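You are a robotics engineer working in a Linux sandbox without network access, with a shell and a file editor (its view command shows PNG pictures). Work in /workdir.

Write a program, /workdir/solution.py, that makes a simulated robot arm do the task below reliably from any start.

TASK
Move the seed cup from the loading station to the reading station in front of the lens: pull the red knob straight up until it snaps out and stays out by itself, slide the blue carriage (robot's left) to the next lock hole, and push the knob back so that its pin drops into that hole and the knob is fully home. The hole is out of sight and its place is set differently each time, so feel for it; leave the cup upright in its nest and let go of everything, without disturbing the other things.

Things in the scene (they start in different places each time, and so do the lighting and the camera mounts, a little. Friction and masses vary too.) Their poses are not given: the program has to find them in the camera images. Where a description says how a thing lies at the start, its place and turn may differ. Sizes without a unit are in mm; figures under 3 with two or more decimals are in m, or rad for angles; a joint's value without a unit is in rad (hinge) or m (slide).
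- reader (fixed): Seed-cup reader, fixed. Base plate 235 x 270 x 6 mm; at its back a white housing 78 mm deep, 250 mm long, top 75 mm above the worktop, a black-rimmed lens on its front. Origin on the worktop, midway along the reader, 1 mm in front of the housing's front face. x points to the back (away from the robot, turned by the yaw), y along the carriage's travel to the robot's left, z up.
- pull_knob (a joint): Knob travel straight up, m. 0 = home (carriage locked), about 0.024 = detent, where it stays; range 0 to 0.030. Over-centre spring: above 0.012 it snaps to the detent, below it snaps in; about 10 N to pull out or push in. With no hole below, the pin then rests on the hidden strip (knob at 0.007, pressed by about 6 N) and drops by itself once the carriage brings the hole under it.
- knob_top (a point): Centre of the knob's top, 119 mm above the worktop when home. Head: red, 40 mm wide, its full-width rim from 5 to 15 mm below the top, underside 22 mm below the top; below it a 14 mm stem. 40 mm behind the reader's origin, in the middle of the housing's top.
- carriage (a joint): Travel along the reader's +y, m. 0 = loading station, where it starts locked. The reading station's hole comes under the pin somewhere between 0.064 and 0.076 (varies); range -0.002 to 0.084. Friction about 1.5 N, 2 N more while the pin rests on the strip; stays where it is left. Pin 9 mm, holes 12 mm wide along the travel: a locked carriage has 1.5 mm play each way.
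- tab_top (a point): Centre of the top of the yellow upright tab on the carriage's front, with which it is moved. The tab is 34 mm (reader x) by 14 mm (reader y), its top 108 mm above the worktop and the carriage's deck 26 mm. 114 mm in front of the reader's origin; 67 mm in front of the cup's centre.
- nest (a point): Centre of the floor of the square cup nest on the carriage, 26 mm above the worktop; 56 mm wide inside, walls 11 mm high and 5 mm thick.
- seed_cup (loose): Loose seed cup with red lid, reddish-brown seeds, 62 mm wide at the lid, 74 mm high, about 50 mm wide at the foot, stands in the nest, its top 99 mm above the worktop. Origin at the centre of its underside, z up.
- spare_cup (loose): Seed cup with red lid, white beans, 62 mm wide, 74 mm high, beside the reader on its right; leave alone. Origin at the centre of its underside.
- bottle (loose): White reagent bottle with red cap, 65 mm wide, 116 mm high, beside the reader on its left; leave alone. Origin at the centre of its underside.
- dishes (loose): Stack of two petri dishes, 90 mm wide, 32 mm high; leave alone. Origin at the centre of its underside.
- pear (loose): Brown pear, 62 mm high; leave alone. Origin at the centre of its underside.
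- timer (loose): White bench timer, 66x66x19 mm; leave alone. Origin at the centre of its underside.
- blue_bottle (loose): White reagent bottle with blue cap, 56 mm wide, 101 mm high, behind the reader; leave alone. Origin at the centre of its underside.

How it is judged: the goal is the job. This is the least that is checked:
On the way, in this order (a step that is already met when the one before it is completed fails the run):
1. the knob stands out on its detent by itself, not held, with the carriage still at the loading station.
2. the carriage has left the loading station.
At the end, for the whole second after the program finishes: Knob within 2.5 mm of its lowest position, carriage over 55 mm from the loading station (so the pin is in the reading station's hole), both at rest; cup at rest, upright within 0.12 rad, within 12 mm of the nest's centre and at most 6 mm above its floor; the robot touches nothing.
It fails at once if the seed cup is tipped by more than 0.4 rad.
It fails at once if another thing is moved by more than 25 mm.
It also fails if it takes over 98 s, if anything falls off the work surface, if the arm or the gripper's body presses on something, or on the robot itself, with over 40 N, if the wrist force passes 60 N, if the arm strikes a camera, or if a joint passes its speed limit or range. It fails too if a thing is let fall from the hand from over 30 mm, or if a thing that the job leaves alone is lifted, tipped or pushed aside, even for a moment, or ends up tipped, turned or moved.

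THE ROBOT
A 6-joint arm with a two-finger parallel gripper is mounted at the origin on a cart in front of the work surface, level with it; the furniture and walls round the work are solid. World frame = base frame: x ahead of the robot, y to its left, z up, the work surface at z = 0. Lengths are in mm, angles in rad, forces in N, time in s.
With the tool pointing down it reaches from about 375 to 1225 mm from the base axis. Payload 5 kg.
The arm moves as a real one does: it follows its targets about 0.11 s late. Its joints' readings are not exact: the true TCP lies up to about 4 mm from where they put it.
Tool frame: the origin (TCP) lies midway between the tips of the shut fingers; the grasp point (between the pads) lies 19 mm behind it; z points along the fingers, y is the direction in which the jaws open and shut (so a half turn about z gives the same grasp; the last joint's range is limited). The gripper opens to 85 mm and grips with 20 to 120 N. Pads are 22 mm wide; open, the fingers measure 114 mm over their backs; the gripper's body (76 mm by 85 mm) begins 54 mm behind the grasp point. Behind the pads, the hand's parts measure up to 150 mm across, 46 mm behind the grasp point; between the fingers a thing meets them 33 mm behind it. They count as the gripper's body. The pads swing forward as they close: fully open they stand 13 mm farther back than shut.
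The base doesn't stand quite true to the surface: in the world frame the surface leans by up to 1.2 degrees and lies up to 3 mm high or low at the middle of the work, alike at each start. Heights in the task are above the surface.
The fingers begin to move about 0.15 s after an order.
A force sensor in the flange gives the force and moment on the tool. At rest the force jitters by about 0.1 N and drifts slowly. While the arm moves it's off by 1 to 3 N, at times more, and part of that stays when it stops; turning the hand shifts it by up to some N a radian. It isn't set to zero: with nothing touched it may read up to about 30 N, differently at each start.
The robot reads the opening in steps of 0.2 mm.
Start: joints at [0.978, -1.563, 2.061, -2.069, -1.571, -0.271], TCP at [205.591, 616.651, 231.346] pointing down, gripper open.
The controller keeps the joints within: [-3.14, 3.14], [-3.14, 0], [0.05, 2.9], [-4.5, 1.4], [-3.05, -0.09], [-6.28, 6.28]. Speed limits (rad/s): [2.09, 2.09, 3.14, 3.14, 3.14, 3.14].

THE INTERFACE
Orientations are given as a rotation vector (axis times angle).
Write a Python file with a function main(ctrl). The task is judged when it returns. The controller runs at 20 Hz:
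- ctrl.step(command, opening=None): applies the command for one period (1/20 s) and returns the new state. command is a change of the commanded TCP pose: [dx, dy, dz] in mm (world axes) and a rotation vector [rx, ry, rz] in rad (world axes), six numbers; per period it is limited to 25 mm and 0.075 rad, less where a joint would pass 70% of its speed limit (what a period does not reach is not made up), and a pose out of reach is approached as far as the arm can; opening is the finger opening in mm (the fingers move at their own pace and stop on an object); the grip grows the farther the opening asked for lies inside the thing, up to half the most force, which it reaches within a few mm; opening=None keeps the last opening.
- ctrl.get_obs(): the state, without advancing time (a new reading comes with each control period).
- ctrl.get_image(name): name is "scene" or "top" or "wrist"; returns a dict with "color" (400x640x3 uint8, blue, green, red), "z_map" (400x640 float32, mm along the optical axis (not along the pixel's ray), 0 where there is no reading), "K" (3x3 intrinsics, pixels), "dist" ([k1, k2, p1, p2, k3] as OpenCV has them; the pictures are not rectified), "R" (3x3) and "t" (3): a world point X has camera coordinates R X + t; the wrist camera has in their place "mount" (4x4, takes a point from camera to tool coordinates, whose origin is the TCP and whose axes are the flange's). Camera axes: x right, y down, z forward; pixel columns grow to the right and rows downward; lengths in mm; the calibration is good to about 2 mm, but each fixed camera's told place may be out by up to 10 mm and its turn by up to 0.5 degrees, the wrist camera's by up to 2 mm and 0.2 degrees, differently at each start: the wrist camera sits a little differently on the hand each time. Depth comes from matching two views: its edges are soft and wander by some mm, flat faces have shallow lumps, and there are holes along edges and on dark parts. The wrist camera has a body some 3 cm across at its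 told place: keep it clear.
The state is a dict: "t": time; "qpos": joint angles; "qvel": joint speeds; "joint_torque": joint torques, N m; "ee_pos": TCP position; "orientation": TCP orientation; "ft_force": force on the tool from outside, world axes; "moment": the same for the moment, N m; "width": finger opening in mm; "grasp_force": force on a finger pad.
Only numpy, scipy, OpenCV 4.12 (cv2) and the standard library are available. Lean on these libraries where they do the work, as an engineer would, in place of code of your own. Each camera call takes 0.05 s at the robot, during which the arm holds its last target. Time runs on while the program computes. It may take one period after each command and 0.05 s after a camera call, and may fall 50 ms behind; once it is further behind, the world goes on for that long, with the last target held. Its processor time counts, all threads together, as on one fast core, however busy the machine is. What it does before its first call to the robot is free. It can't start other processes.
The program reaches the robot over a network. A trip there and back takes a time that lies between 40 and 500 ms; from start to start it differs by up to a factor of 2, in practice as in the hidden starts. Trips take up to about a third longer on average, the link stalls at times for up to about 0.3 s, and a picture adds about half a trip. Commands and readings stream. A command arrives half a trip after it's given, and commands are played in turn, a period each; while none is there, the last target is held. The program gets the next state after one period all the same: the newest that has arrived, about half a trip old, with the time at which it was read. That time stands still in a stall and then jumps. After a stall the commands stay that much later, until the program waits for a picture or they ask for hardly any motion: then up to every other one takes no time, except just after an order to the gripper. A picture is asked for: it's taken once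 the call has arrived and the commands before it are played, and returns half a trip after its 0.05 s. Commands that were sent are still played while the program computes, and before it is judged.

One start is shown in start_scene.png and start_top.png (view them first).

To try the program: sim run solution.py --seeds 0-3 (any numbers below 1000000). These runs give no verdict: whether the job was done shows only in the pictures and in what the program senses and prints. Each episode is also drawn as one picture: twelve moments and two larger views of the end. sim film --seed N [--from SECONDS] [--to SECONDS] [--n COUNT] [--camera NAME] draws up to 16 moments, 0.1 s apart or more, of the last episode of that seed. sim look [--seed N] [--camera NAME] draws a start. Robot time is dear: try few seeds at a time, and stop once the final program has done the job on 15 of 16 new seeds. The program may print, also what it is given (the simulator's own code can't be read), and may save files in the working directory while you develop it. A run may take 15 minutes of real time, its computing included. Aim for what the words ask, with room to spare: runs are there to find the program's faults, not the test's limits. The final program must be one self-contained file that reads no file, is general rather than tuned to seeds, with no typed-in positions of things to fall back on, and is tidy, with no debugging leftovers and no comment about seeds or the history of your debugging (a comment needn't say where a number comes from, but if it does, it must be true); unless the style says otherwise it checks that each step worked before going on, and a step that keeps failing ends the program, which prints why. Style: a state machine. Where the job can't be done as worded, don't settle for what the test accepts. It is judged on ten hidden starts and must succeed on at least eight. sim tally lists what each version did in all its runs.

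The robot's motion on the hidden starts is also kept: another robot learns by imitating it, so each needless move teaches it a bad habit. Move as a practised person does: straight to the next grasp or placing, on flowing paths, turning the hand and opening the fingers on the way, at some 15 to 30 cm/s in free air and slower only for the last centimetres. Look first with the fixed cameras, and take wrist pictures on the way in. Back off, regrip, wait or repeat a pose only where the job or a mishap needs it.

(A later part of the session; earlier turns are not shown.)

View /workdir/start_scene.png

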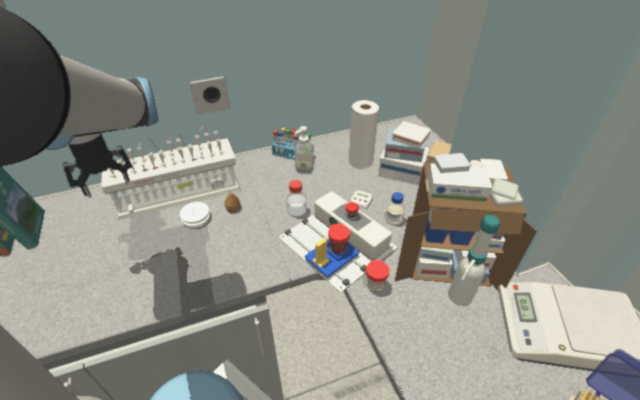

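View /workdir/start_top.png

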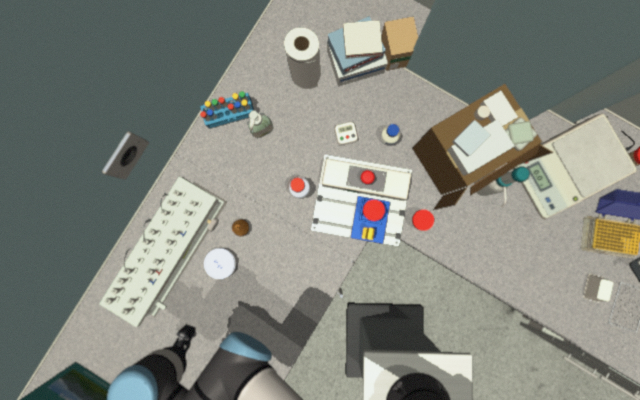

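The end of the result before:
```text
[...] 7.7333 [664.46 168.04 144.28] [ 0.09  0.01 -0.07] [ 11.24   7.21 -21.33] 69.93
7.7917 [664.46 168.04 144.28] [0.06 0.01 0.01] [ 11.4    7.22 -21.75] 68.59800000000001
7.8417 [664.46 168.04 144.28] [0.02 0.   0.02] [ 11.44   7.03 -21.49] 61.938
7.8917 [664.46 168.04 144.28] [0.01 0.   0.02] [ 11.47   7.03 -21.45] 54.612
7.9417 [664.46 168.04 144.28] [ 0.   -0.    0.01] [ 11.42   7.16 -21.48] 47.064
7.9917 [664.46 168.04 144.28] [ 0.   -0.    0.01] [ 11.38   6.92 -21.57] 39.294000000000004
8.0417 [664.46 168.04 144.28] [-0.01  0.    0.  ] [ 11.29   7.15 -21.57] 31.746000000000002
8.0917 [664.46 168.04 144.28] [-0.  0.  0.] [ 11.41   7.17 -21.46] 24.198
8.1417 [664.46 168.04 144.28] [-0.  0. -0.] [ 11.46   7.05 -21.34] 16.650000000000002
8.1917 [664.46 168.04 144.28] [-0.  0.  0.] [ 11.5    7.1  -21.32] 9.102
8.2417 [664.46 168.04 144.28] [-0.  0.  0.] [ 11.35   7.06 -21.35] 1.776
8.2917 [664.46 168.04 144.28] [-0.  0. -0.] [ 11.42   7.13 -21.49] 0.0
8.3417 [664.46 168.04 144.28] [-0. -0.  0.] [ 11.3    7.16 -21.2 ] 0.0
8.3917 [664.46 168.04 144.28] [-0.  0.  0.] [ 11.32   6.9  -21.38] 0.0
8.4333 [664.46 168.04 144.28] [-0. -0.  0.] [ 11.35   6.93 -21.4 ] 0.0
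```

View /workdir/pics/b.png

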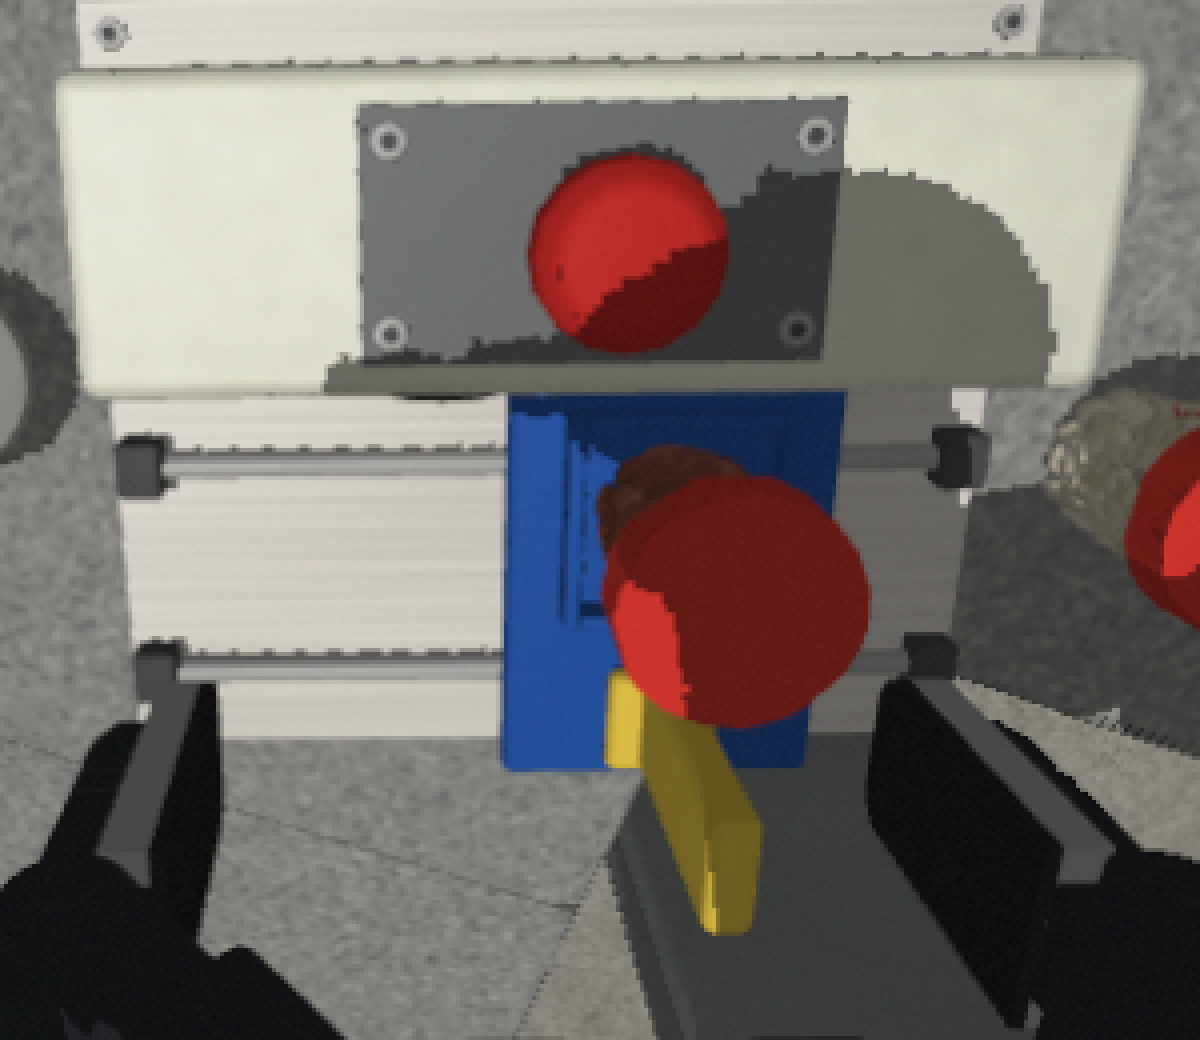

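```bash
cd /workdir; sim film --seed 1 --from 5.0 --to 7.15 --n 12 --camera wrist; ls -t pics | head -1; cp pics/$(ls -t pics | head -1) pics/a.png
```

View /workdir/pics/a.png

```text
picture: /workdir/pics/part_0_1.png
part_0_1.png
```

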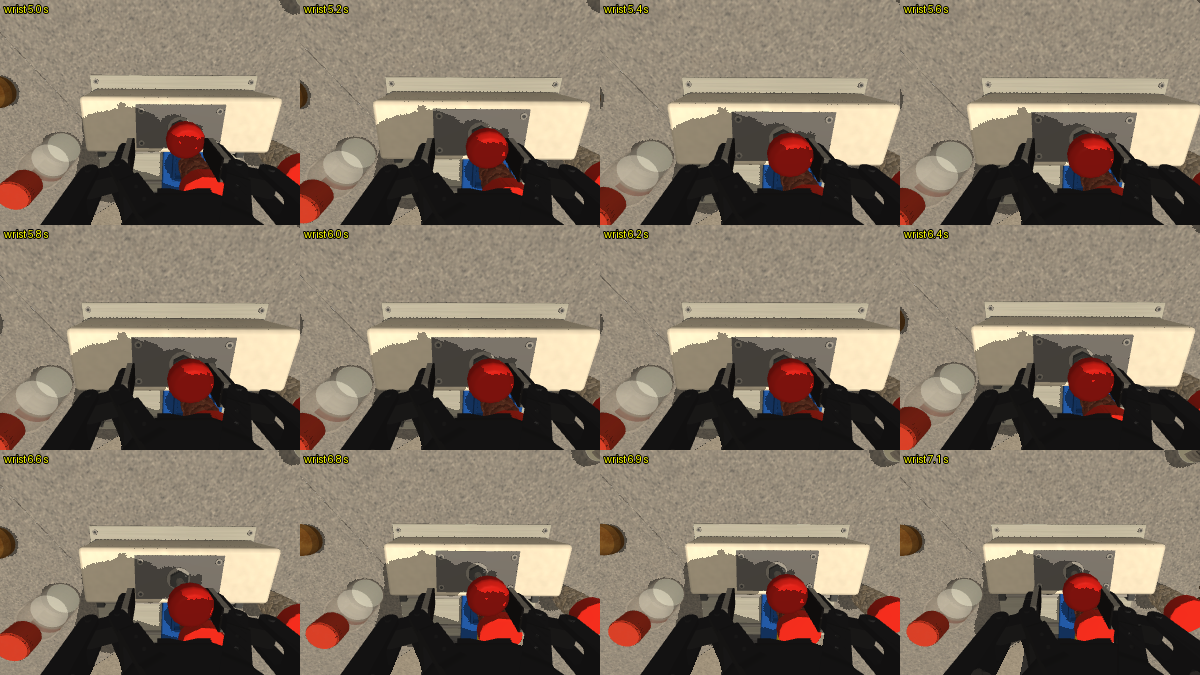

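```bash
cd /workdir; cat > solution.py <<'E'
"""Move the seed cup from the reader's loading station to its reading station.

The knob is pulled out, the carriage is slid to just short of the nearest place the
hole can be, and the knob is pushed in so that its pin rides on the strip. The carriage
is then eased on until the pin has dropped and stops it.

Units are mm, N, s and rad. Places are in the reader's frame unless called "world".
"""
from collections import Counter
from enum import Enum, auto

import cv2
import numpy as np
from scipy.signal import convolve
from scipy.spatial.transform import Rotation

PERIOD = 0.05

# The reader.
HOUSING_SIZE = (78.0, 250.0)
HOUSING_TOP = 75.0
KNOB_X, KNOB_TOP, KNOB_WIDTH = 40.0, 119.0, 40.0
KNOB_RIM_DEPTH = 10.0
LIFT_DETENT, LIFT_SNAP, LIFT_STRIP, LIFT_HOME = 24.0, 12.0, 7.0, 2.5
TAB_X, TAB_TOP, TAB_LENGTH, TAB_WIDTH = -114.0, 108.0, 34.0, 14.0
CUP_X, CUP_TOP, CUP_WIDTH = -47.0, 99.0, 62.0
HOLE_NEAREST, HOLE_FARTHEST, PIN_PLAY = 64.0, 76.0, 1.5

# The hand's poses, speeds and forces.
HAND_DOWN = Rotation.from_euler("x", np.pi)
FIRST_LOOK = (-10.0, 20.0, 200.0)
LAST_LOOK = (-65.0, 25.0, 185.0)
KNOB_GRIP_Z, TAB_GRIP_Z = KNOB_TOP - 27.0, TAB_TOP - 24.0
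KNOB_OPENING, TAB_OPENING = KNOB_WIDTH + 22.0, TAB_WIDTH + 22.0
FAST, BRISK, NEAR = 280.0, 200.0, 100.0
BUMP_FORCE, STOP_FORCE, HOLD_FORCE = 30.0, 10.0, 15.0
MAX_TRIES = 3


class Abort(Exception):
    """The job cannot safely go on."""


class Frame:
    """A pose in the world."""

    def __init__(self, rotation, origin):
        self.rotation = rotation
        self.origin = origin
        self.axes = rotation.as_matrix()
        self.x, self.y, self.z = self.axes.T

    def world(self, local):
        return np.asarray(local) @ self.axes.T + self.origin

    def local(self, world):
        return (world - self.origin) @ self.axes


# ---------------------------------------------------------------- perception

class View:
    """A picture, with its colour masks and the world point behind each pixel."""

    def __init__(self, image, obs):
        if "mount" in image:
            tool = Frame(Rotation.from_rotvec(obs["orientation"]), obs["ee_pos"])
            axes = tool.axes @ image["mount"][:3, :3]
            self.eye = tool.world(image["mount"][:3, 3])
        else:
            axes = image["R"].T
            self.eye = -axes @ image["t"]
        depth = image["z_map"]
        x, y = cv2.initInverseRectificationMap(
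            image["K"], image["dist"], np.eye(3), np.eye(3), depth.shape[::-1], cv2.CV_32FC1)
        self.rays = cv2.transform(cv2.merge([x, y, np.ones_like(x)]), axes)
        self.points = self.rays * depth[..., None] + self.eye.astype(np.float32)
        self.valid = depth > 0
        hue, saturation, value = cv2.split(cv2.cvtColor(image["color"], cv2.COLOR_BGR2HSV))
        vivid = (saturation > 120) & (value > 30)
        self.red = vivid & ((hue < 8) | (hue > 170))
        self.yellow = vivid & (hue > 17) & (hue < 36)

    def local_points(self, mask, frame):
        return frame.local(self.points[mask & self.valid])

    def outline(self, mask, plane):
        """Outline of the mask's largest region, cast on a frame's xy plane."""
        contours, _ = cv2.findContours(mask.astype(np.uint8), cv2.RETR_EXTERNAL, cv2.CHAIN_APPROX_NONE)
        columns, rows = max(contours, key=cv2.contourArea)[:, 0].T
        eye, rays = plane.local(self.eye), self.rays[rows, columns] @ plane.axes
        return (eye[:2] - rays[:, :2] * eye[2] / rays[:, 2:]).astype(np.float32)


def centroid(outline):
    moments = cv2.moments(outline)
    return np.array([moments["m10"], moments["m01"]]) / max(moments["m00"], 1e-9)


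def fit_reader(view, blob):
    """The reader's frame if this red blob is the knob, home in its housing; else None."""
    head = view.points[blob & view.valid]
    middle = np.median(head, axis=0)
    if abs(middle[2] - KNOB_TOP) > 35:
        return None
    under = middle - [0, 0, KNOB_TOP - HOUSING_TOP]
    reach = np.array([150.0, 150.0, 8.0])
    slab = cv2.inRange(view.points, under - reach, under + reach)
    slab = cv2.morphologyEx(cv2.medianBlur(slab, 3), cv2.MORPH_OPEN, np.ones((5, 5), np.uint8))
    count, labels, stats, _ = cv2.connectedComponentsWithStats(slab)
    if count < 2:
        return None
    housing = labels == 1 + np.argmax(stats[1:, cv2.CC_STAT_AREA])

    face = view.points[housing & view.valid][::3]
    if len(face) < 100:
        return None
    for _ in range(3):
        normal = np.linalg.eigh(np.cov(face.T))[1][:, 0]
        misfit = np.abs((face - face.mean(axis=0)) @ normal)
        face = face[misfit <= 3 * np.median(misfit)]
    lean, _ = Rotation.align_vectors([normal * np.sign(normal[2])], [[0, 0, 1]])
    outline = view.outline(housing, Frame(lean, under))
    centre, size, _ = cv2.minAreaRect(outline)
    if np.linalg.norm(centre) > 20 or not np.allclose(sorted(size), HOUSING_SIZE, atol=25):
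        return None
    moments = cv2.moments(outline)
    yaw = 0.5 * np.arctan2(-2 * moments["mu11"], moments["mu02"] - moments["mu20"])
    rotation = lean * Rotation.from_euler("z", yaw)

    rim = Frame(rotation, middle - rotation.apply([0, 0, KNOB_RIM_DEPTH]))
    axis = centroid(view.outline(blob, rim))
    head = rim.local(head)
    crown = head[np.linalg.norm(head[:, :2] - axis, axis=1) < KNOB_WIDTH / 3]
    if len(crown) < 10:
        return None
    return Frame(rotation, rim.world([axis[0] - KNOB_X, axis[1], np.median(crown[:, 2]) - KNOB_TOP]))


def find_reader(view):
    """The reader's frame, or None."""
    count, labels, stats, _ = cv2.connectedComponentsWithStats((view.red & view.valid).astype(np.uint8))
    for label in range(1, count):
        if stats[label, cv2.CC_STAT_AREA] >= 50:
            reader = fit_reader(view, labels == label)
            if reader is not None:
                return reader
    return None


def find_tab(view, reader):
    """The y of the middle of the tab's top, or None."""
    x, y, z = view.local_points(view.yellow, reader).T
    top = y[(abs(x - TAB_X) < TAB_LENGTH / 2) & (abs(y) < HOUSING_SIZE[1] / 2) & (abs(z - TAB_TOP) < 4)]
    return np.percentile(top, [5, 95]).mean() if len(top) >= 40 else None


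def knob_lift(view, reader):
    """How far the knob stands above home, or None."""
    x, y, z = view.local_points(view.red, reader).T
    lift = z - KNOB_TOP
    lift = lift[(np.hypot(x - KNOB_X, y) < 0.4 * KNOB_WIDTH) & (lift > -5) & (lift < LIFT_DETENT + 10)]
    return np.median(lift) if len(lift) >= 40 else None


def cup_in_nest(view, reader, tab_y):
    """Whether the cup's lid lies level at its proper height, in line with the tab."""
    lid = view.local_points(view.red, reader) - [CUP_X, tab_y, CUP_TOP]
    lid = lid[(np.hypot(lid[:, 0], lid[:, 1]) < 0.8 * CUP_WIDTH) & (abs(lid[:, 2]) < 4)]
    if len(lid) < 200:
        return False
    centre, size, _ = cv2.minAreaRect(lid[:, :2].astype(np.float32))
    return np.linalg.norm(centre) < 10 and min(size) > 0.85 * CUP_WIDTH


# -------------------------------------------------------------------- motion

class Arm:
    """Keeps the commanded world pose and streams smooth, force-guarded moves."""

    def __init__(self, ctrl):
        self.ctrl = ctrl
        self.obs = ctrl.get_obs()
        self.target = np.array(self.obs["ee_pos"])
        self.rotation = Rotation.from_rotvec(self.obs["orientation"])
        self.tare()

    @property
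    def position(self):
        return self.obs["ee_pos"]

    @property
    def force(self):
        return self.obs["ft_force"] - self.force_zero

    def tare(self):
        self.force_zero = np.array(self.obs["ft_force"])

    def step(self, shift=(0, 0, 0), turn=(0, 0, 0), opening=None):
        self.target = self.target + shift
        self.rotation = Rotation.from_rotvec(turn) * self.rotation
        self.obs = self.ctrl.step(np.r_[shift, turn].astype(float), opening)

    def move(self, frame, legs, blend=7):
        """Follow legs of (place, speed, opening), turning the hand square to the frame.

        Starts, corners and stops are rounded over `blend` periods.
        """
        shifts, openings, start = [], [], self.target
        for place, speed, opening in legs:
            end = frame.world(place)
            count = max(1, round(np.linalg.norm(end - start) / (speed * PERIOD)))
            shifts += [(end - start) / count] * count
            openings += [opening] * count
            start = end
        window = np.hanning(blend + 2)[1:-1]
        shifts = convolve(shifts, window[:, None] / window.sum(), method="direct")
        openings = np.pad(openings, (blend // 2, (blend - 1) // 2), mode="edge")
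        turn = (frame.rotation * HAND_DOWN * self.rotation.inv()).as_rotvec()
        lengths = np.linalg.norm(shifts, axis=1) + 1e-9
        for shift, share, opening in zip(shifts, lengths / lengths.sum(), openings):
            before = self.position
            self.step(shift, share * turn, float(opening))
            load = np.linalg.norm(self.force)
            if load > BUMP_FORCE:
                self.give_way(before)
                raise Abort(f"the hand met {load:.0f} N of resistance")

    def give_way(self, place):
        """Take the target back to a world place as quickly as the controller allows."""
        shift = place - self.target
        count = int(np.linalg.norm(shift) // 20) + 1
        for _ in range(count):
            self.step(shift / count)

    def wait(self, condition, what, opening=None):
        for _ in range(round(3.0 / PERIOD)):
            if condition():
                return
            self.step(opening=opening)
        raise Abort(f"timed out waiting for {what}")

    def settle(self, tolerance=1.5):
        self.wait(lambda: np.linalg.norm(self.position - self.target) < tolerance, "the arm to arrive")

    def look(self, camera):
        self.settle()
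        image = self.ctrl.get_image(camera)
        self.obs = self.ctrl.get_obs()
        return View(image, self.obs)

    def grip(self, width, squeeze):
        """Close gently on a thing, yielding sideways so that both pads bear alike."""
        jaw_axis = self.rotation.apply([0, 1, 0])
        opening = width + 6.0
        for _ in range(round(2.5 / PERIOD)):
            side = self.force @ jaw_axis
            if abs(side) < STOP_FORCE:
                opening = max(opening - 1.0, width - squeeze)
            excess = side - np.clip(side, -2.5, 2.5)
            self.step(jaw_axis * np.clip(0.008 * excess, -0.2, 0.2), opening=opening)
            if self.holds(width) and abs(self.force @ jaw_axis) < 6:
                return True
        return False

    def holds(self, width):
        return self.obs["grasp_force"] > HOLD_FORCE and abs(self.obs["width"] - width) < 4

    def release(self, opening):
        self.wait(lambda: self.obs["width"] > opening - 18, "the fingers to open", opening)

    def creep(self, direction, distance, speed=6.0, lead=2.0):
        """Feel along a world direction; True if a stop is met within the distance.

        The target never leads the newest reading by more than `lead`, which bounds
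        the force at the stop however late the readings come.
        """
        end = self.target @ direction + distance
        for _ in range(round(15.0 / PERIOD)):
            if -self.force @ direction > STOP_FORCE:
                return True
            reached = self.position @ direction
            if reached > end - 0.5:
                break
            room = min(reached + lead, end) - self.target @ direction
            self.step(direction * np.clip(room, 0, speed * PERIOD))
        return False


# ------------------------------------------------------------- state machine

class State(Enum):
    LOCATE = auto()
    APPROACH = auto()
    PULL_KNOB = auto()
    SLIDE = auto()
    PUSH_KNOB = auto()
    FEEL_FOR_HOLE = auto()
    WITHDRAW = auto()
    DONE = auto()


class Job:
    """Each state's method does one step, checks it and returns the next state."""

    def __init__(self, ctrl):
        self.arm = Arm(ctrl)
        self.state = State.LOCATE
        self.failures = Counter()
        self.reader = None
        self.loading_y = None   # the tab's y at the loading station
        self.tab_y = None
        self.lift = 0.0

    def run(self):
        steps = {
            State.LOCATE: self.locate,
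            State.APPROACH: self.approach,
            State.PULL_KNOB: self.pull_knob,
            State.SLIDE: self.slide,
            State.PUSH_KNOB: self.push_knob,
            State.FEEL_FOR_HOLE: self.feel_for_hole,
            State.WITHDRAW: self.withdraw,
        }
        try:
            while self.state is not State.DONE:
                self.state = steps[self.state]()
        except Abort as reason:
            print(f"Gave up in {self.state.name}: {reason}")

    def retry(self, state, reason):
        self.failures[self.state] += 1
        if self.failures[self.state] >= MAX_TRIES:
            raise Abort(f"{reason} ({MAX_TRIES} tries)")
        print(f"{self.state.name}: {reason}; going to {state.name}")
        return state

    def move(self, *legs, **options):
        self.arm.move(self.reader, legs, **options)

    def hand(self):
        """Where the hand was last sent."""
        return self.reader.local(self.arm.target)

    def look_at_knob(self):
        """Measure the knob's lift with the wrist camera, and return the view."""
        for _ in range(MAX_TRIES):
            view = self.arm.look("wrist")
            self.lift = knob_lift(view, self.reader)
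            if self.lift is not None:
                return view
        raise Abort("the knob cannot be seen")

    def grip_tab(self):
        """Go over the cup and down on the tab, unless already there, and grip it."""
        x, y, z = self.hand()
        if x > CUP_X:
            self.move(((x - KNOB_WIDTH, y, z + 14), BRISK, max(self.arm.obs["width"], TAB_OPENING)),
                      ((TAB_X, self.tab_y, TAB_TOP + 24), FAST, TAB_OPENING),
                      ((TAB_X, self.tab_y, TAB_TOP), BRISK, TAB_OPENING),
                      ((TAB_X, self.tab_y, TAB_GRIP_Z), NEAR, TAB_OPENING))
        elif z > TAB_TOP:
            self.move(((TAB_X, self.tab_y, TAB_TOP + 24), BRISK, TAB_OPENING),
                      ((TAB_X, self.tab_y, TAB_GRIP_Z), NEAR, TAB_OPENING))
        return self.arm.grip(TAB_WIDTH, squeeze=2.0)

    def release_tab(self):
        self.arm.release(TAB_OPENING)
        self.tab_y = self.hand()[1]

    def locate(self):
        for camera in ("top", "scene"):
            self.reader = find_reader(self.arm.look(camera))
            if self.reader is not None:
                return State.APPROACH
        return self.retry(State.LOCATE, "the fixed cameras do not show the reader")

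    def approach(self):
        self.move((FIRST_LOOK, FAST, 85.0))
        view = self.arm.look("wrist")
        self.arm.tare()
        reader = find_reader(view)
        if reader is None:
            return self.retry(State.APPROACH, "the wrist camera does not show the reader")
        self.reader = reader
        self.loading_y = self.tab_y = find_tab(view, reader)
        if self.tab_y is None:
            return self.retry(State.APPROACH, "the wrist camera does not show the tab")
        return State.PULL_KNOB

    def pull_knob(self):
        legs = [((KNOB_X, 0, KNOB_GRIP_Z), NEAR, KNOB_OPENING)]
        if self.hand()[2] > KNOB_TOP + 15:
            legs.insert(0, ((KNOB_X, 0, KNOB_TOP + 10), BRISK, KNOB_OPENING))
        self.move(*legs)
        if not self.arm.grip(KNOB_WIDTH, squeeze=3.0):
            self.arm.release(KNOB_OPENING)
            return self.retry(State.PULL_KNOB, "no even grip on the knob")
        self.reader.origin = self.reader.world((0, self.hand()[1], 0))
        self.move(((KNOB_X, 0, KNOB_GRIP_Z + LIFT_DETENT), 60.0, KNOB_WIDTH - 3.0), blend=5)
        self.arm.release(KNOB_OPENING)
        self.look_at_knob()
        self.arm.tare()
        if self.lift < LIFT_DETENT - 5:
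            return self.retry(State.PULL_KNOB, "the knob did not stay out")
        return State.SLIDE

    def slide(self):
        held = self.grip_tab()
        if held:
            short_of_hole = self.loading_y + HOLE_NEAREST - 3.0
            self.move(((TAB_X, short_of_hole, TAB_GRIP_Z), NEAR, TAB_WIDTH - 2.0))
            held = self.arm.holds(TAB_WIDTH)
        self.release_tab()
        return State.PUSH_KNOB if held else self.retry(State.SLIDE, "no grip on the tab")

    def push_knob(self):
        top = KNOB_TOP + self.lift
        pushed = KNOB_TOP + (LIFT_SNAP + LIFT_STRIP) / 2 - 1.5 * self.failures[State.PUSH_KNOB]
        x, y, z = self.hand()
        legs = []
        if z < TAB_TOP:
            legs.append(((x, y, TAB_TOP + 18), BRISK, TAB_OPENING))
        if x < 0:
            legs += [((KNOB_X - 10, 0, top + 24), FAST, 0.0), ((KNOB_X, 0, top + 8), NEAR, 0.0)]
        self.move(*legs, ((KNOB_X, 0, pushed), 40.0, 0.0))
        self.look_at_knob()
        if self.lift > LIFT_STRIP + 3:
            return self.retry(State.PUSH_KNOB, "the knob did not snap in")
        return State.WITHDRAW if self.lift < LIFT_HOME else State.FEEL_FOR_HOLE

    def feel_for_hole(self):
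        if not self.grip_tab():
            self.release_tab()
            return self.retry(State.FEEL_FOR_HOLE, "no grip on the tab")
        beyond_hole = self.loading_y + HOLE_FARTHEST + PIN_PLAY + 4.0
        if self.arm.creep(self.reader.y, beyond_hole - self.hand()[1]):
            # Ease the pin off the hole's wall so that it goes fully home.
            stop_y = self.reader.local(self.arm.position)[1]
            self.arm.give_way(self.reader.world((TAB_X, stop_y - PIN_PLAY, TAB_GRIP_Z)))
        self.release_tab()
        return State.WITHDRAW

    def withdraw(self):
        x, y, z = self.hand()
        self.move(((x, y, z + 35), BRISK, TAB_OPENING), (LAST_LOOK, BRISK, TAB_OPENING))
        view = self.look_at_knob()
        travel = self.tab_y - self.loading_y
        if not cup_in_nest(view, self.reader, self.tab_y):
            raise Abort("the cup is not upright in its nest where the carriage should be")
        if self.lift > LIFT_HOME:
            return self.retry(State.FEEL_FOR_HOLE, f"the knob still stands {self.lift:.1f} mm out")
        print(f"Done: carriage locked {travel:.1f} mm from the loading station, knob at {self.lift:.1f} mm.")
        return State.DONE


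def main(ctrl):
    Job(ctrl).run()
E
cat > hook.py <<'E'

import pickle, time
class Rec:
    def __init__(s,c): s.c=c; s.log=[]; s.ims=[]; s.job=None; s.op=None
    def get_obs(s): return s.c.get_obs()
    def step(s,cmd,op=None):
        o=s.c.step(cmd,op); j=s.job
        if op is not None: s.op=op
        s.log.append((j.state.name,o,j.arm.target,j.arm.force_zero,s.op,j.reader.axes,j.reader.origin,j.lift)); return o
    def get_image(s,n):
        im=s.c.get_image(n); s.ims.append((s.job.state.name,n,im,s.c.get_obs())); return im
def main(ctrl):
    r=Rec(ctrl); j=Job(r); r.job=j
    tag=int(abs(j.arm.force_zero[0])*1e3)
    try: j.run()
    finally:
        print('tag',tag,'origin',j.reader.origin.round(1),'rpy',j.reader.rotation.as_euler('xyz',degrees=True).round(2),'load_y',round(j.loading_y,2), 'pic0 t',r.ims[0][3]['t'])
        import itertools
        for s,g in itertools.groupby(r.log,lambda l:l[0]):
            g=list(g); F=np.array([(l[1]['ft_force']-l[3])@l[5] for l in g])
            print(f"{s:14s} t={g[0][1]['t']:.1f} lift_in={g[0][7]:.1f} F",F.min(0).round(0),F.max(0).round(0),'grip',round(max(l[1]['grasp_force'] for l in g)))
        pickle.dump((r.log,r.ims),open(f'data/r_{tag}.pkl','wb'))
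E
cat > t1.py <<'E'
from solution import *
import pickle,time
np.set_printoptions(precision=2,suppress=True)
def show(n,im,o):
    t=time.process_time(); v=View(im,o); t1=time.process_time(); r=find_reader(v); t2=time.process_time()
    print(n,None if r is None else (r.world([40,0,119]),r.rotation.as_euler('xyz',degrees=True),find_tab(v,r),knob_lift(v,r),cup_in_nest(v,r,-35)),round(t1-t,3),round(t2-t1,3))
for s in range(6):
    d=pickle.load(open(f'data/s{s}.pkl','rb'))
    for c in('top','scene'): show((s,c),d[c],d['obs'])
D=pickle.load(open('data/e1_664.pkl','rb'))
for n in 'abcde': show(n,*D[n])
E
python3 t1.py
```

```text
(0, 'top') (array([666.38, 166.52, 121.19]), array([ -0.4 ,   1.52, -10.23]), None, np.float64(-0.07315134992917649), False) 0.071 0.017
(0, 'scene') (array([663.99, 168.2 , 121.28]), array([ 0.31, -0.01, -9.53]), None, None, True) 0.075 0.02
(1, 'top') None 0.063 0.023
(1, 'scene') (array([585.7 , 212.81, 116.05]), array([ 0.2 , -0.67, 23.32]), None, np.float64(0.2691001746818529), False) 0.062 0.019
(2, 'top') None 0.061 0.024
(2, 'scene') (array([602.47, 168.56, 117.98]), array([-0.16, -1.67, -6.57]), None, None, False) 0.061 0.019
(3, 'top') (array([643.56, 199.15, 124.2 ]), array([-0.52, -0.25,  9.51]), None, np.float64(-0.2838155567344103), False) 0.061 0.013
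(3, 'scene') None 0.061 0.023
(4, 'top') (array([653.52, 195.26, 111.72]), array([-0.47, -0.09, -8.73]), None, np.float64(0.03374479616613968), False) 0.061 0.012
(4, 'scene') None 0.062 0.027
(5, 'top') (array([608.65, 156.81, 109.07]), array([-0.48,  2.6 ,  0.12]), None, np.float64(-0.28958669390294745), False) 0.063 0.013
(5, 'scene') (array([612.29, 160.62, 117.21]), array([-0.13,  0.08, -0.17]), None, np.float64(0.020486441743798878), False) 0.063 0.016
a (array([665.98, 161.41, 121.77]), array([ -0.28,  -0.  , -10.37]), np.float64(-32.623403920359635), np.float64(-0.1955071860860471), True) 0.068 0.017
b (array([663.62, 164.49, 121.92]), array([-0.27, -0.08, -9.71]), np.float64(-32.344432791395135), np.float64(-0.15341738016073947), True) 0.061 0.016
c None 0.061 0.02
d (array([644.03, 158.59, 121.64]), array([-0.27,  0.41, -9.28]), None, np.float64(0.14473071020341166), False) 0.062 0.019
e (array([666.88, 164.83, 121.9 ]), array([-0.26,  0.26, -9.78]), None, np.float64(-0.2679441017804862), False) 0.062 0.017
```

```bash
cd /workdir; sed -e 's/^    if np.linalg.norm(centre) > 20 or/    print("   ",middle,centre,size,normal,housing.sum())\n&/' -e 's/^    if len(crown) < 10:/    print("   crown",len(crown),axis)\n&/' solution.py > dbg.py; sed 's/from solution/from dbg/' t1.py > t2.py; python3 t2.py | head -60
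```

```text
    [664.6  168.01 119.04] (-0.8850421905517578, -0.5484390258789062) (245.95225524902344, 76.23194885253906) [0.03 0.   1.  ] 1766
   crown 73 [ 1.96 -1.17]
(0, 'top') (array([666.38, 166.52, 121.19]), array([ -0.4 ,   1.52, -10.23]), None, np.float64(-0.07315134992917649), False) 0.243 0.017
    [642.53 356.78 118.29] (27.360504150390625, -114.74041748046875) (85.71182250976562, 82.4830322265625) [0.03 0.04 1.  ] 372
    [654.02 161.3  119.51] (0.052387237548828125, -0.3664703369140625) (250.5695343017578, 86.89942932128906) [-0.   -0.01  1.  ] 1375
   crown 24 [8.69 8.47]
(0, 'scene') (array([663.99, 168.2 , 121.28]), array([ 0.31, -0.01, -9.53]), None, None, True) 0.096 0.025
    [571.24 222.7  104.63] (27.03963279724121, -65.13882446289062) (72.0478515625, 107.8487777709961) [0.04 0.01 1.  ] 776
    [429.6  376.57 107.31] (115.6762466430664, -91.80950927734375) (74.85884094238281, 109.10704040527344) [-0.01  0.    1.  ] 788
(1, 'top') None 0.103 0.035
    [436.27 359.9  111.5 ] (111.43108367919922, -99.06637573242188) (72.08816528320312, 95.77212524414062) [-0.05 -0.    1.  ] 364
    [577.19 207.14 113.48] (1.998734474182129, -0.4396514892578125) (87.43134307861328, 244.65142822265625) [-0.01 -0.01  1.  ] 1528
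   crown 32 [10.09  1.85]
(1, 'scene') (array([585.7 , 212.81, 116.05]), array([ 0.2 , -0.67, 23.32]), None, np.float64(0.2691001746818529), False) 0.096 0.021
    [612.59 160.36 123.28] (8.256889343261719, 65.38339233398438) (115.78592681884766, 77.69760131835938) [0.03 0.03 1.  ] 881
    [570.78 364.88 122.89] (49.594566345214844, -116.29917907714844) (66.14900207519531, 78.0943832397461) [0.04 0.06 1.  ] 541
(2, 'top') None 0.069 0.031
    [551.52 364.1  113.22] (53.54765319824219, -111.55095672607422) (77.30461883544922, 85.51160430908203) [-0.    0.03  1.  ] 414
    [593.79 162.22 115.06] (1.907012939453125, 1.33355712890625) (253.45640563964844, 82.96908569335938) [-0.03  0.01  1.  ] 1482
   crown 33 [7.98 7.28]
(2, 'scene') (array([602.47, 168.56, 117.98]), array([-0.16, -1.67, -6.57]), None, None, False) 0.061 0.022
    [643.03 200.24 121.79] (-2.8684329986572266, 0.74530029296875) (75.46354675292969, 242.36373901367188) [-0.01  0.01  1.  ] 1708
   crown 68 [ 0.36 -1.18]
(3, 'top') (array([643.56, 199.15, 124.2 ]), array([-0.52, -0.25,  9.51]), None, np.float64(-0.2838155567344103), False) 0.062 0.014
    [535.65 384.36 108.56] (90.9087905883789, -101.87889099121094) (86.6797103881836, 91.27098083496094) [-0.01  0.01  1.  ] 511
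    [638.24 205.86 109.38] (-7.357372283935547, 62.15098190307617) (84.86652374267578, 124.6241226196289) [-0.02  0.01  1.  ] 619
(3, 'scene') None 0.062 0.023
    [652.54 196.36 107.91] (-2.9394569396972656, 0.88580322265625) (242.6373291015625, 77.32597351074219) [-0.    0.01  1.  ] 1704
   crown 71 [ 1.15 -0.97]
(4, 'top') (array([653.52, 195.26, 111.72]), array([-0.47, -0.09, -8.73]), None, np.float64(0.03374479616613968), False) 0.061 0.014
    [604.18 392.36 116.1 ] (55.51469802856445, -115.27481079101562) (73.84391784667969, 81.9966049194336) [0.02 0.01 1.  ] 351
    [645.46 190.9  117.89] (-3.983013153076172, -68.999755859375) (107.1793212890625, 83.85972595214844) [ 0.02 -0.05  1.  ] 663
(4, 'scene') None 0.064 0.021
    [607.71 157.74 106.93] (-4.026741027832031, -1.203826904296875) (75.7091064453125, 236.93768310546875) [-0.05 -0.01 -1.  ] 1579
   crown 66 [ 0.84 -0.95]
(5, 'top') (array([608.65, 156.81, 109.07]), array([-0.48,  2.6 ,  0.12]), None, np.float64(-0.28958669390294745), False) 0.06 0.012
    [603.06 153.42 114.49] (2.9763641357421875, 0.3027801513671875) (246.82540893554688, 86.43409729003906) [0. 0. 1.] 1556
   crown 36 [9.21 7.23]
(5, 'scene') (array([612.29, 160.62, 117.21]), array([-0.13,  0.08, -0.17]), None, np.float64(0.020486441743798878), False) 0.062 0.016
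    [667.75 163.17 121.12] (-1.6322402954101562, -1.00909423828125) (244.9940643310547, 76.7317123413086) [0. 0. 1.] 19298
   crown 927 [-1.43 -2.05]
a (array([665.98, 161.41, 121.77]), array([ -0.28,  -0.  , -10.37]), np.float64(-32.623403920359635), np.float64(-0.1955071860860471), True) 0.119 0.02
    [665.73 166.19 121.29] (-1.2693614959716797, -0.9891586303710938) (245.75474548339844, 75.5330810546875) [-0.  0.  1.] 19153
   crown 915 [-1.79 -2.03]
b (array([663.62, 164.49, 121.92]), array([-0.27, -0.08, -9.71]), np.float64(-32.344432791395135), np.float64(-0.15341738016073947), True) 0.063 0.017
    [598.65 156.22 101.73] (12.010334014892578, -1.878835678100586) (25.58481788635254, 36.20048141479492) [ 0.97  0.2  -0.15] 389
    [653.98 350.91 117.11] (24.92421531677246, -109.61444091796875) (92.28225708007812, 78.83868408203125) [0.01 0.02 1.  ] 10474
c None 0.065 0.023
    [660.12 159.91 118.19] (5.235225677490234, 4.484138488769531) (249.69740295410156, 79.82471466064453) [0.01 0.   1.  ] 36268
   crown 386 [-15.69  -3.92]
d (array([644.03, 158.59, 121.64]), array([-0.27,  0.41, -9.28]), None, np.float64(0.14473071020341166), False) 0.064 0.021
    [671.24 165.11 121.08] (-5.117452621459961, -0.8295135498046875) (244.76564025878906, 77.34715270996094) [0.01 0.   1.  ] 24792
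   crown 1039 [-4.25 -1.02]
e (array([666.88, 164.83, 121.9 ]), array([-0.26,  0.26, -9.78]), None, np.float64(-0.2679441017804862), False) 0.064 0.02
```

```bash
cd /workdir; python3 - <<'E'
s=open('solution.py').read()
def rep(a,b):
    global s
    assert s.count(a)==1,a
    s=s.replace(a,b)
rep('''    middle = np.median(head, axis=0)
''','''    middle = np.append(np.median(head[:, :2], axis=0), np.percentile(head[:, 2], 70))
''')
rep('''    reach = np.array([150.0, 150.0, 8.0])
    slab = cv2.inRange(view.points, under - reach, under + reach)
    slab = cv2.morphologyEx(cv2.medianBlur(slab, 3), cv2.MORPH_OPEN, np.ones((5, 5), np.uint8))
    count, labels, stats, _ = cv2.connectedComponentsWithStats(slab)
''','''    reach = np.array([150.0, 150.0, 10.0])
    slab = cv2.inRange(view.points, under - reach, under + reach)
    kernel = np.ones((5, 5), np.uint8)
    bridged = cv2.medianBlur(slab | cv2.dilate(blob * np.uint8(255), kernel), 5)
    count, labels, stats, _ = cv2.connectedComponentsWithStats(
        cv2.morphologyEx(bridged, cv2.MORPH_OPEN, kernel))
''')
rep("view.points[housing & view.valid][::3]","view.points[housing & (slab > 0)][::3]")
rep('''    axis = centroid(view.outline(blob, rim))
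''','''    outline = view.outline(blob, rim)
    axis = centroid(outline)
''')
rep("    if len(crown) < 10:\n","    if len(crown) < 10 or not np.allclose(cv2.minAreaRect(outline)[1], KNOB_WIDTH, atol=14):\n")
rep('''        x, y = cv2.initInverseRectificationMap(
            image["K"], image["dist"], np.eye(3), np.eye(3), depth.shape[::-1], cv2.CV_32FC1)
        self.rays = cv2.transform(cv2.merge([x, y, np.ones_like(x)]), axes)
''','''        rays = pixel_rays(tuple(image["K"].flat), tuple(image["dist"]), depth.shape)
        self.rays = cv2.transform(rays, axes)
''')
rep('''class View:
''','''@cache
def pixel_rays(intrinsics, distortion, shape):
    """Each pixel's ray at unit depth, in camera coordinates."""
    x, y = cv2.initInverseRectificationMap(np.reshape(intrinsics, (3, 3)), np.array(distortion),
                                           np.eye(3), np.eye(3), shape[::-1], cv2.CV_32FC1)
    return cv2.merge([x, y, np.ones_like(x)])


class View:
''')
rep("from enum import Enum, auto\n","from enum import Enum, auto\nfrom functools import cache\n")
rep('''            self.reader = find_reader(self.arm.look(camera))
            if self.reader is not None:
                return''','''            reader = find_reader(self.arm.look(camera))
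            if reader is not None:
                # From this far off the measured lean is mostly noise.
                level = Rotation.from_euler("z", np.arctan2(reader.x[1], reader.x[0]))
                self.reader = Frame(level, reader.world((0, 0, KNOB_TOP)) - [0, 0, KNOB_TOP])
                return''')
open('solution.py','w').write(s)
E
python3 t1.py
cat > t3.py <<'E'
from solution import *
import pickle
np.set_printoptions(precision=2,suppress=True)
D=pickle.load(open('data/e1_664.pkl','rb'))
v=View(*D['b']); r=find_reader(v)
P=v.local_points(v.yellow,r)
for z in range(30,112,6):
    Q=P[(abs(P[:,2]-z)<3)&(abs(P[:,0]+114)<15)]
    if len(Q): print(z,len(Q),np.percentile(Q[:,1],[2,5,25,50,75,95,98]))
o=v.outline(v.yellow,Frame(r.rotation,r.world([0,0,108])))
print(o[o[:,0]<-100][::3])
L=v.local_points(v.red,r); L=L[(abs(L[:,2]-99)<4)&(np.hypot(L[:,0]+47,L[:,1]+35)<45)]; print(cv2.minAreaRect(L[:,:2].astype('f')))
E
python3 t3.py
```

```text
(0, 'top') (array([666.15, 166.69, 121.28]), array([ -0.24,   2.  , -10.11]), None, np.float64(-0.4022178281152833), False) 0.158 0.045
(0, 'scene') None 0.145 0.059
(1, 'top') (array([571.65, 221.71, 108.12]), array([ 1.04,  1.07, 22.82]), None, np.float64(0.1696742490847143), False) 0.09 0.026
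(1, 'scene') None 0.019 0.05
(2, 'top') (array([612.86, 159.67, 125.93]), array([ 0.37,  0.74, -6.67]), None, np.float64(-0.24596570793245576), False) 0.08 0.038
(2, 'scene') (array([600.58, 167.17, 117.65]), array([-0.24, -1.6 , -8.43]), None, np.float64(0.06328208000014968), False) 0.018 0.039
(3, 'top') (array([643.33, 199.25, 124.03]), array([-0.34, -0.37,  9.82]), None, np.float64(-0.11755458486548775), False) 0.015 0.031
(3, 'scene') None 0.016 0.045
(4, 'top') (array([653.2 , 195.46, 111.76]), array([-0.27,  0.4 , -7.44]), None, np.float64(2.842170943040401e-14), False) 0.071 0.023
(4, 'scene') None 0.016 0.047
(5, 'top') (array([608.29, 157.07, 108.91]), array([-0.87,  2.2 , -1.07]), None, np.float64(-0.14530074752634903), False) 0.015 0.034
(5, 'scene') None 0.017 0.045
a (array([666.07, 161.52, 121.77]), array([ -0.27,   0.03, -10.37]), np.float64(-32.74721566667833), np.float64(-0.19601431723346963), True) 0.131 0.032
b (array([663.72, 164.6 , 121.92]), array([-0.28, -0.05, -9.74]), np.float64(-32.60407150194475), np.float64(-0.15465193943251165), True) 0.016 0.033
c None 0.016 0.049
d None 0.016 0.075
e (array([667.21, 164.87, 121.88]), array([-0.26,  0.28, -9.91]), None, np.float64(-0.26919292258838823), False) 0.016 0.032
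30 77 [-26.2  -25.76 -22.35 -19.11 -17.67 -17.14 138.4 ]
36 111 [-27.32 -26.92 -25.96 -23.23 -20.83 -18.78 -17.25]
42 27 [-46.82 -40.81 -27.14 -26.95 -26.84 313.91 314.42]
48 27 [-48.59 -45.32 -27.45 -27.06 -26.89 -26.7  -26.66]
54 32 [-45.78 -34.37 -27.18 -26.95 -26.82 -26.67 -26.61]
60 30 [-43.28 -39.66 -27.36 -27.02 -26.82 -26.58 -26.56]
66 33 [-38.78 -31.87 -27.36 -27.   -26.79 -26.4  -26.3 ]
72 34 [-41.22 -40.62 -27.37 -26.98 -26.55 -26.36 -26.3 ]
78 37 [-50.38 -50.11 -27.59 -27.17 -26.83 -26.57 -26.51]
84 36 [-48.12 -43.37 -27.76 -27.06 -26.55 -26.27 -26.22]
90 37 [-42.19 -40.23 -27.49 -26.8  -26.37 -26.07 -26.03]
96 44 [-43.21 -28.54 -27.38 -26.68 -26.31 -25.98 -25.93]
102 53 [-40.15 -39.22 -27.41 -26.92 -26.37 -25.93 -25.81]
108 287 [-38.46 -38.   -35.32 -32.46 -29.72 -27.5  -26.95]
[[-100.44  -17.26]
 [-103.91  -18.45]
 [-107.41  -19.66]
 [-110.94  -20.88]
 [-114.52  -23.09]
 [-118.11  -24.34]
 [-121.73  -25.59]
 [-125.38  -26.85]
 [-127.86  -29.04]
 [-129.14  -32.15]
 [-129.19  -35.16]
 [-128.02  -38.07]
 [-124.38  -38.76]
 [-120.78  -39.44]
 [-117.18  -39.12]
 [-113.61  -38.81]
 [-110.1   -39.48]
 [-106.59  -39.17]
 [-103.11  -38.86]]
((-45.6484375, -33.25907516479492), (60.56439971923828, 57.66939926147461), 20.174175262451172)
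```

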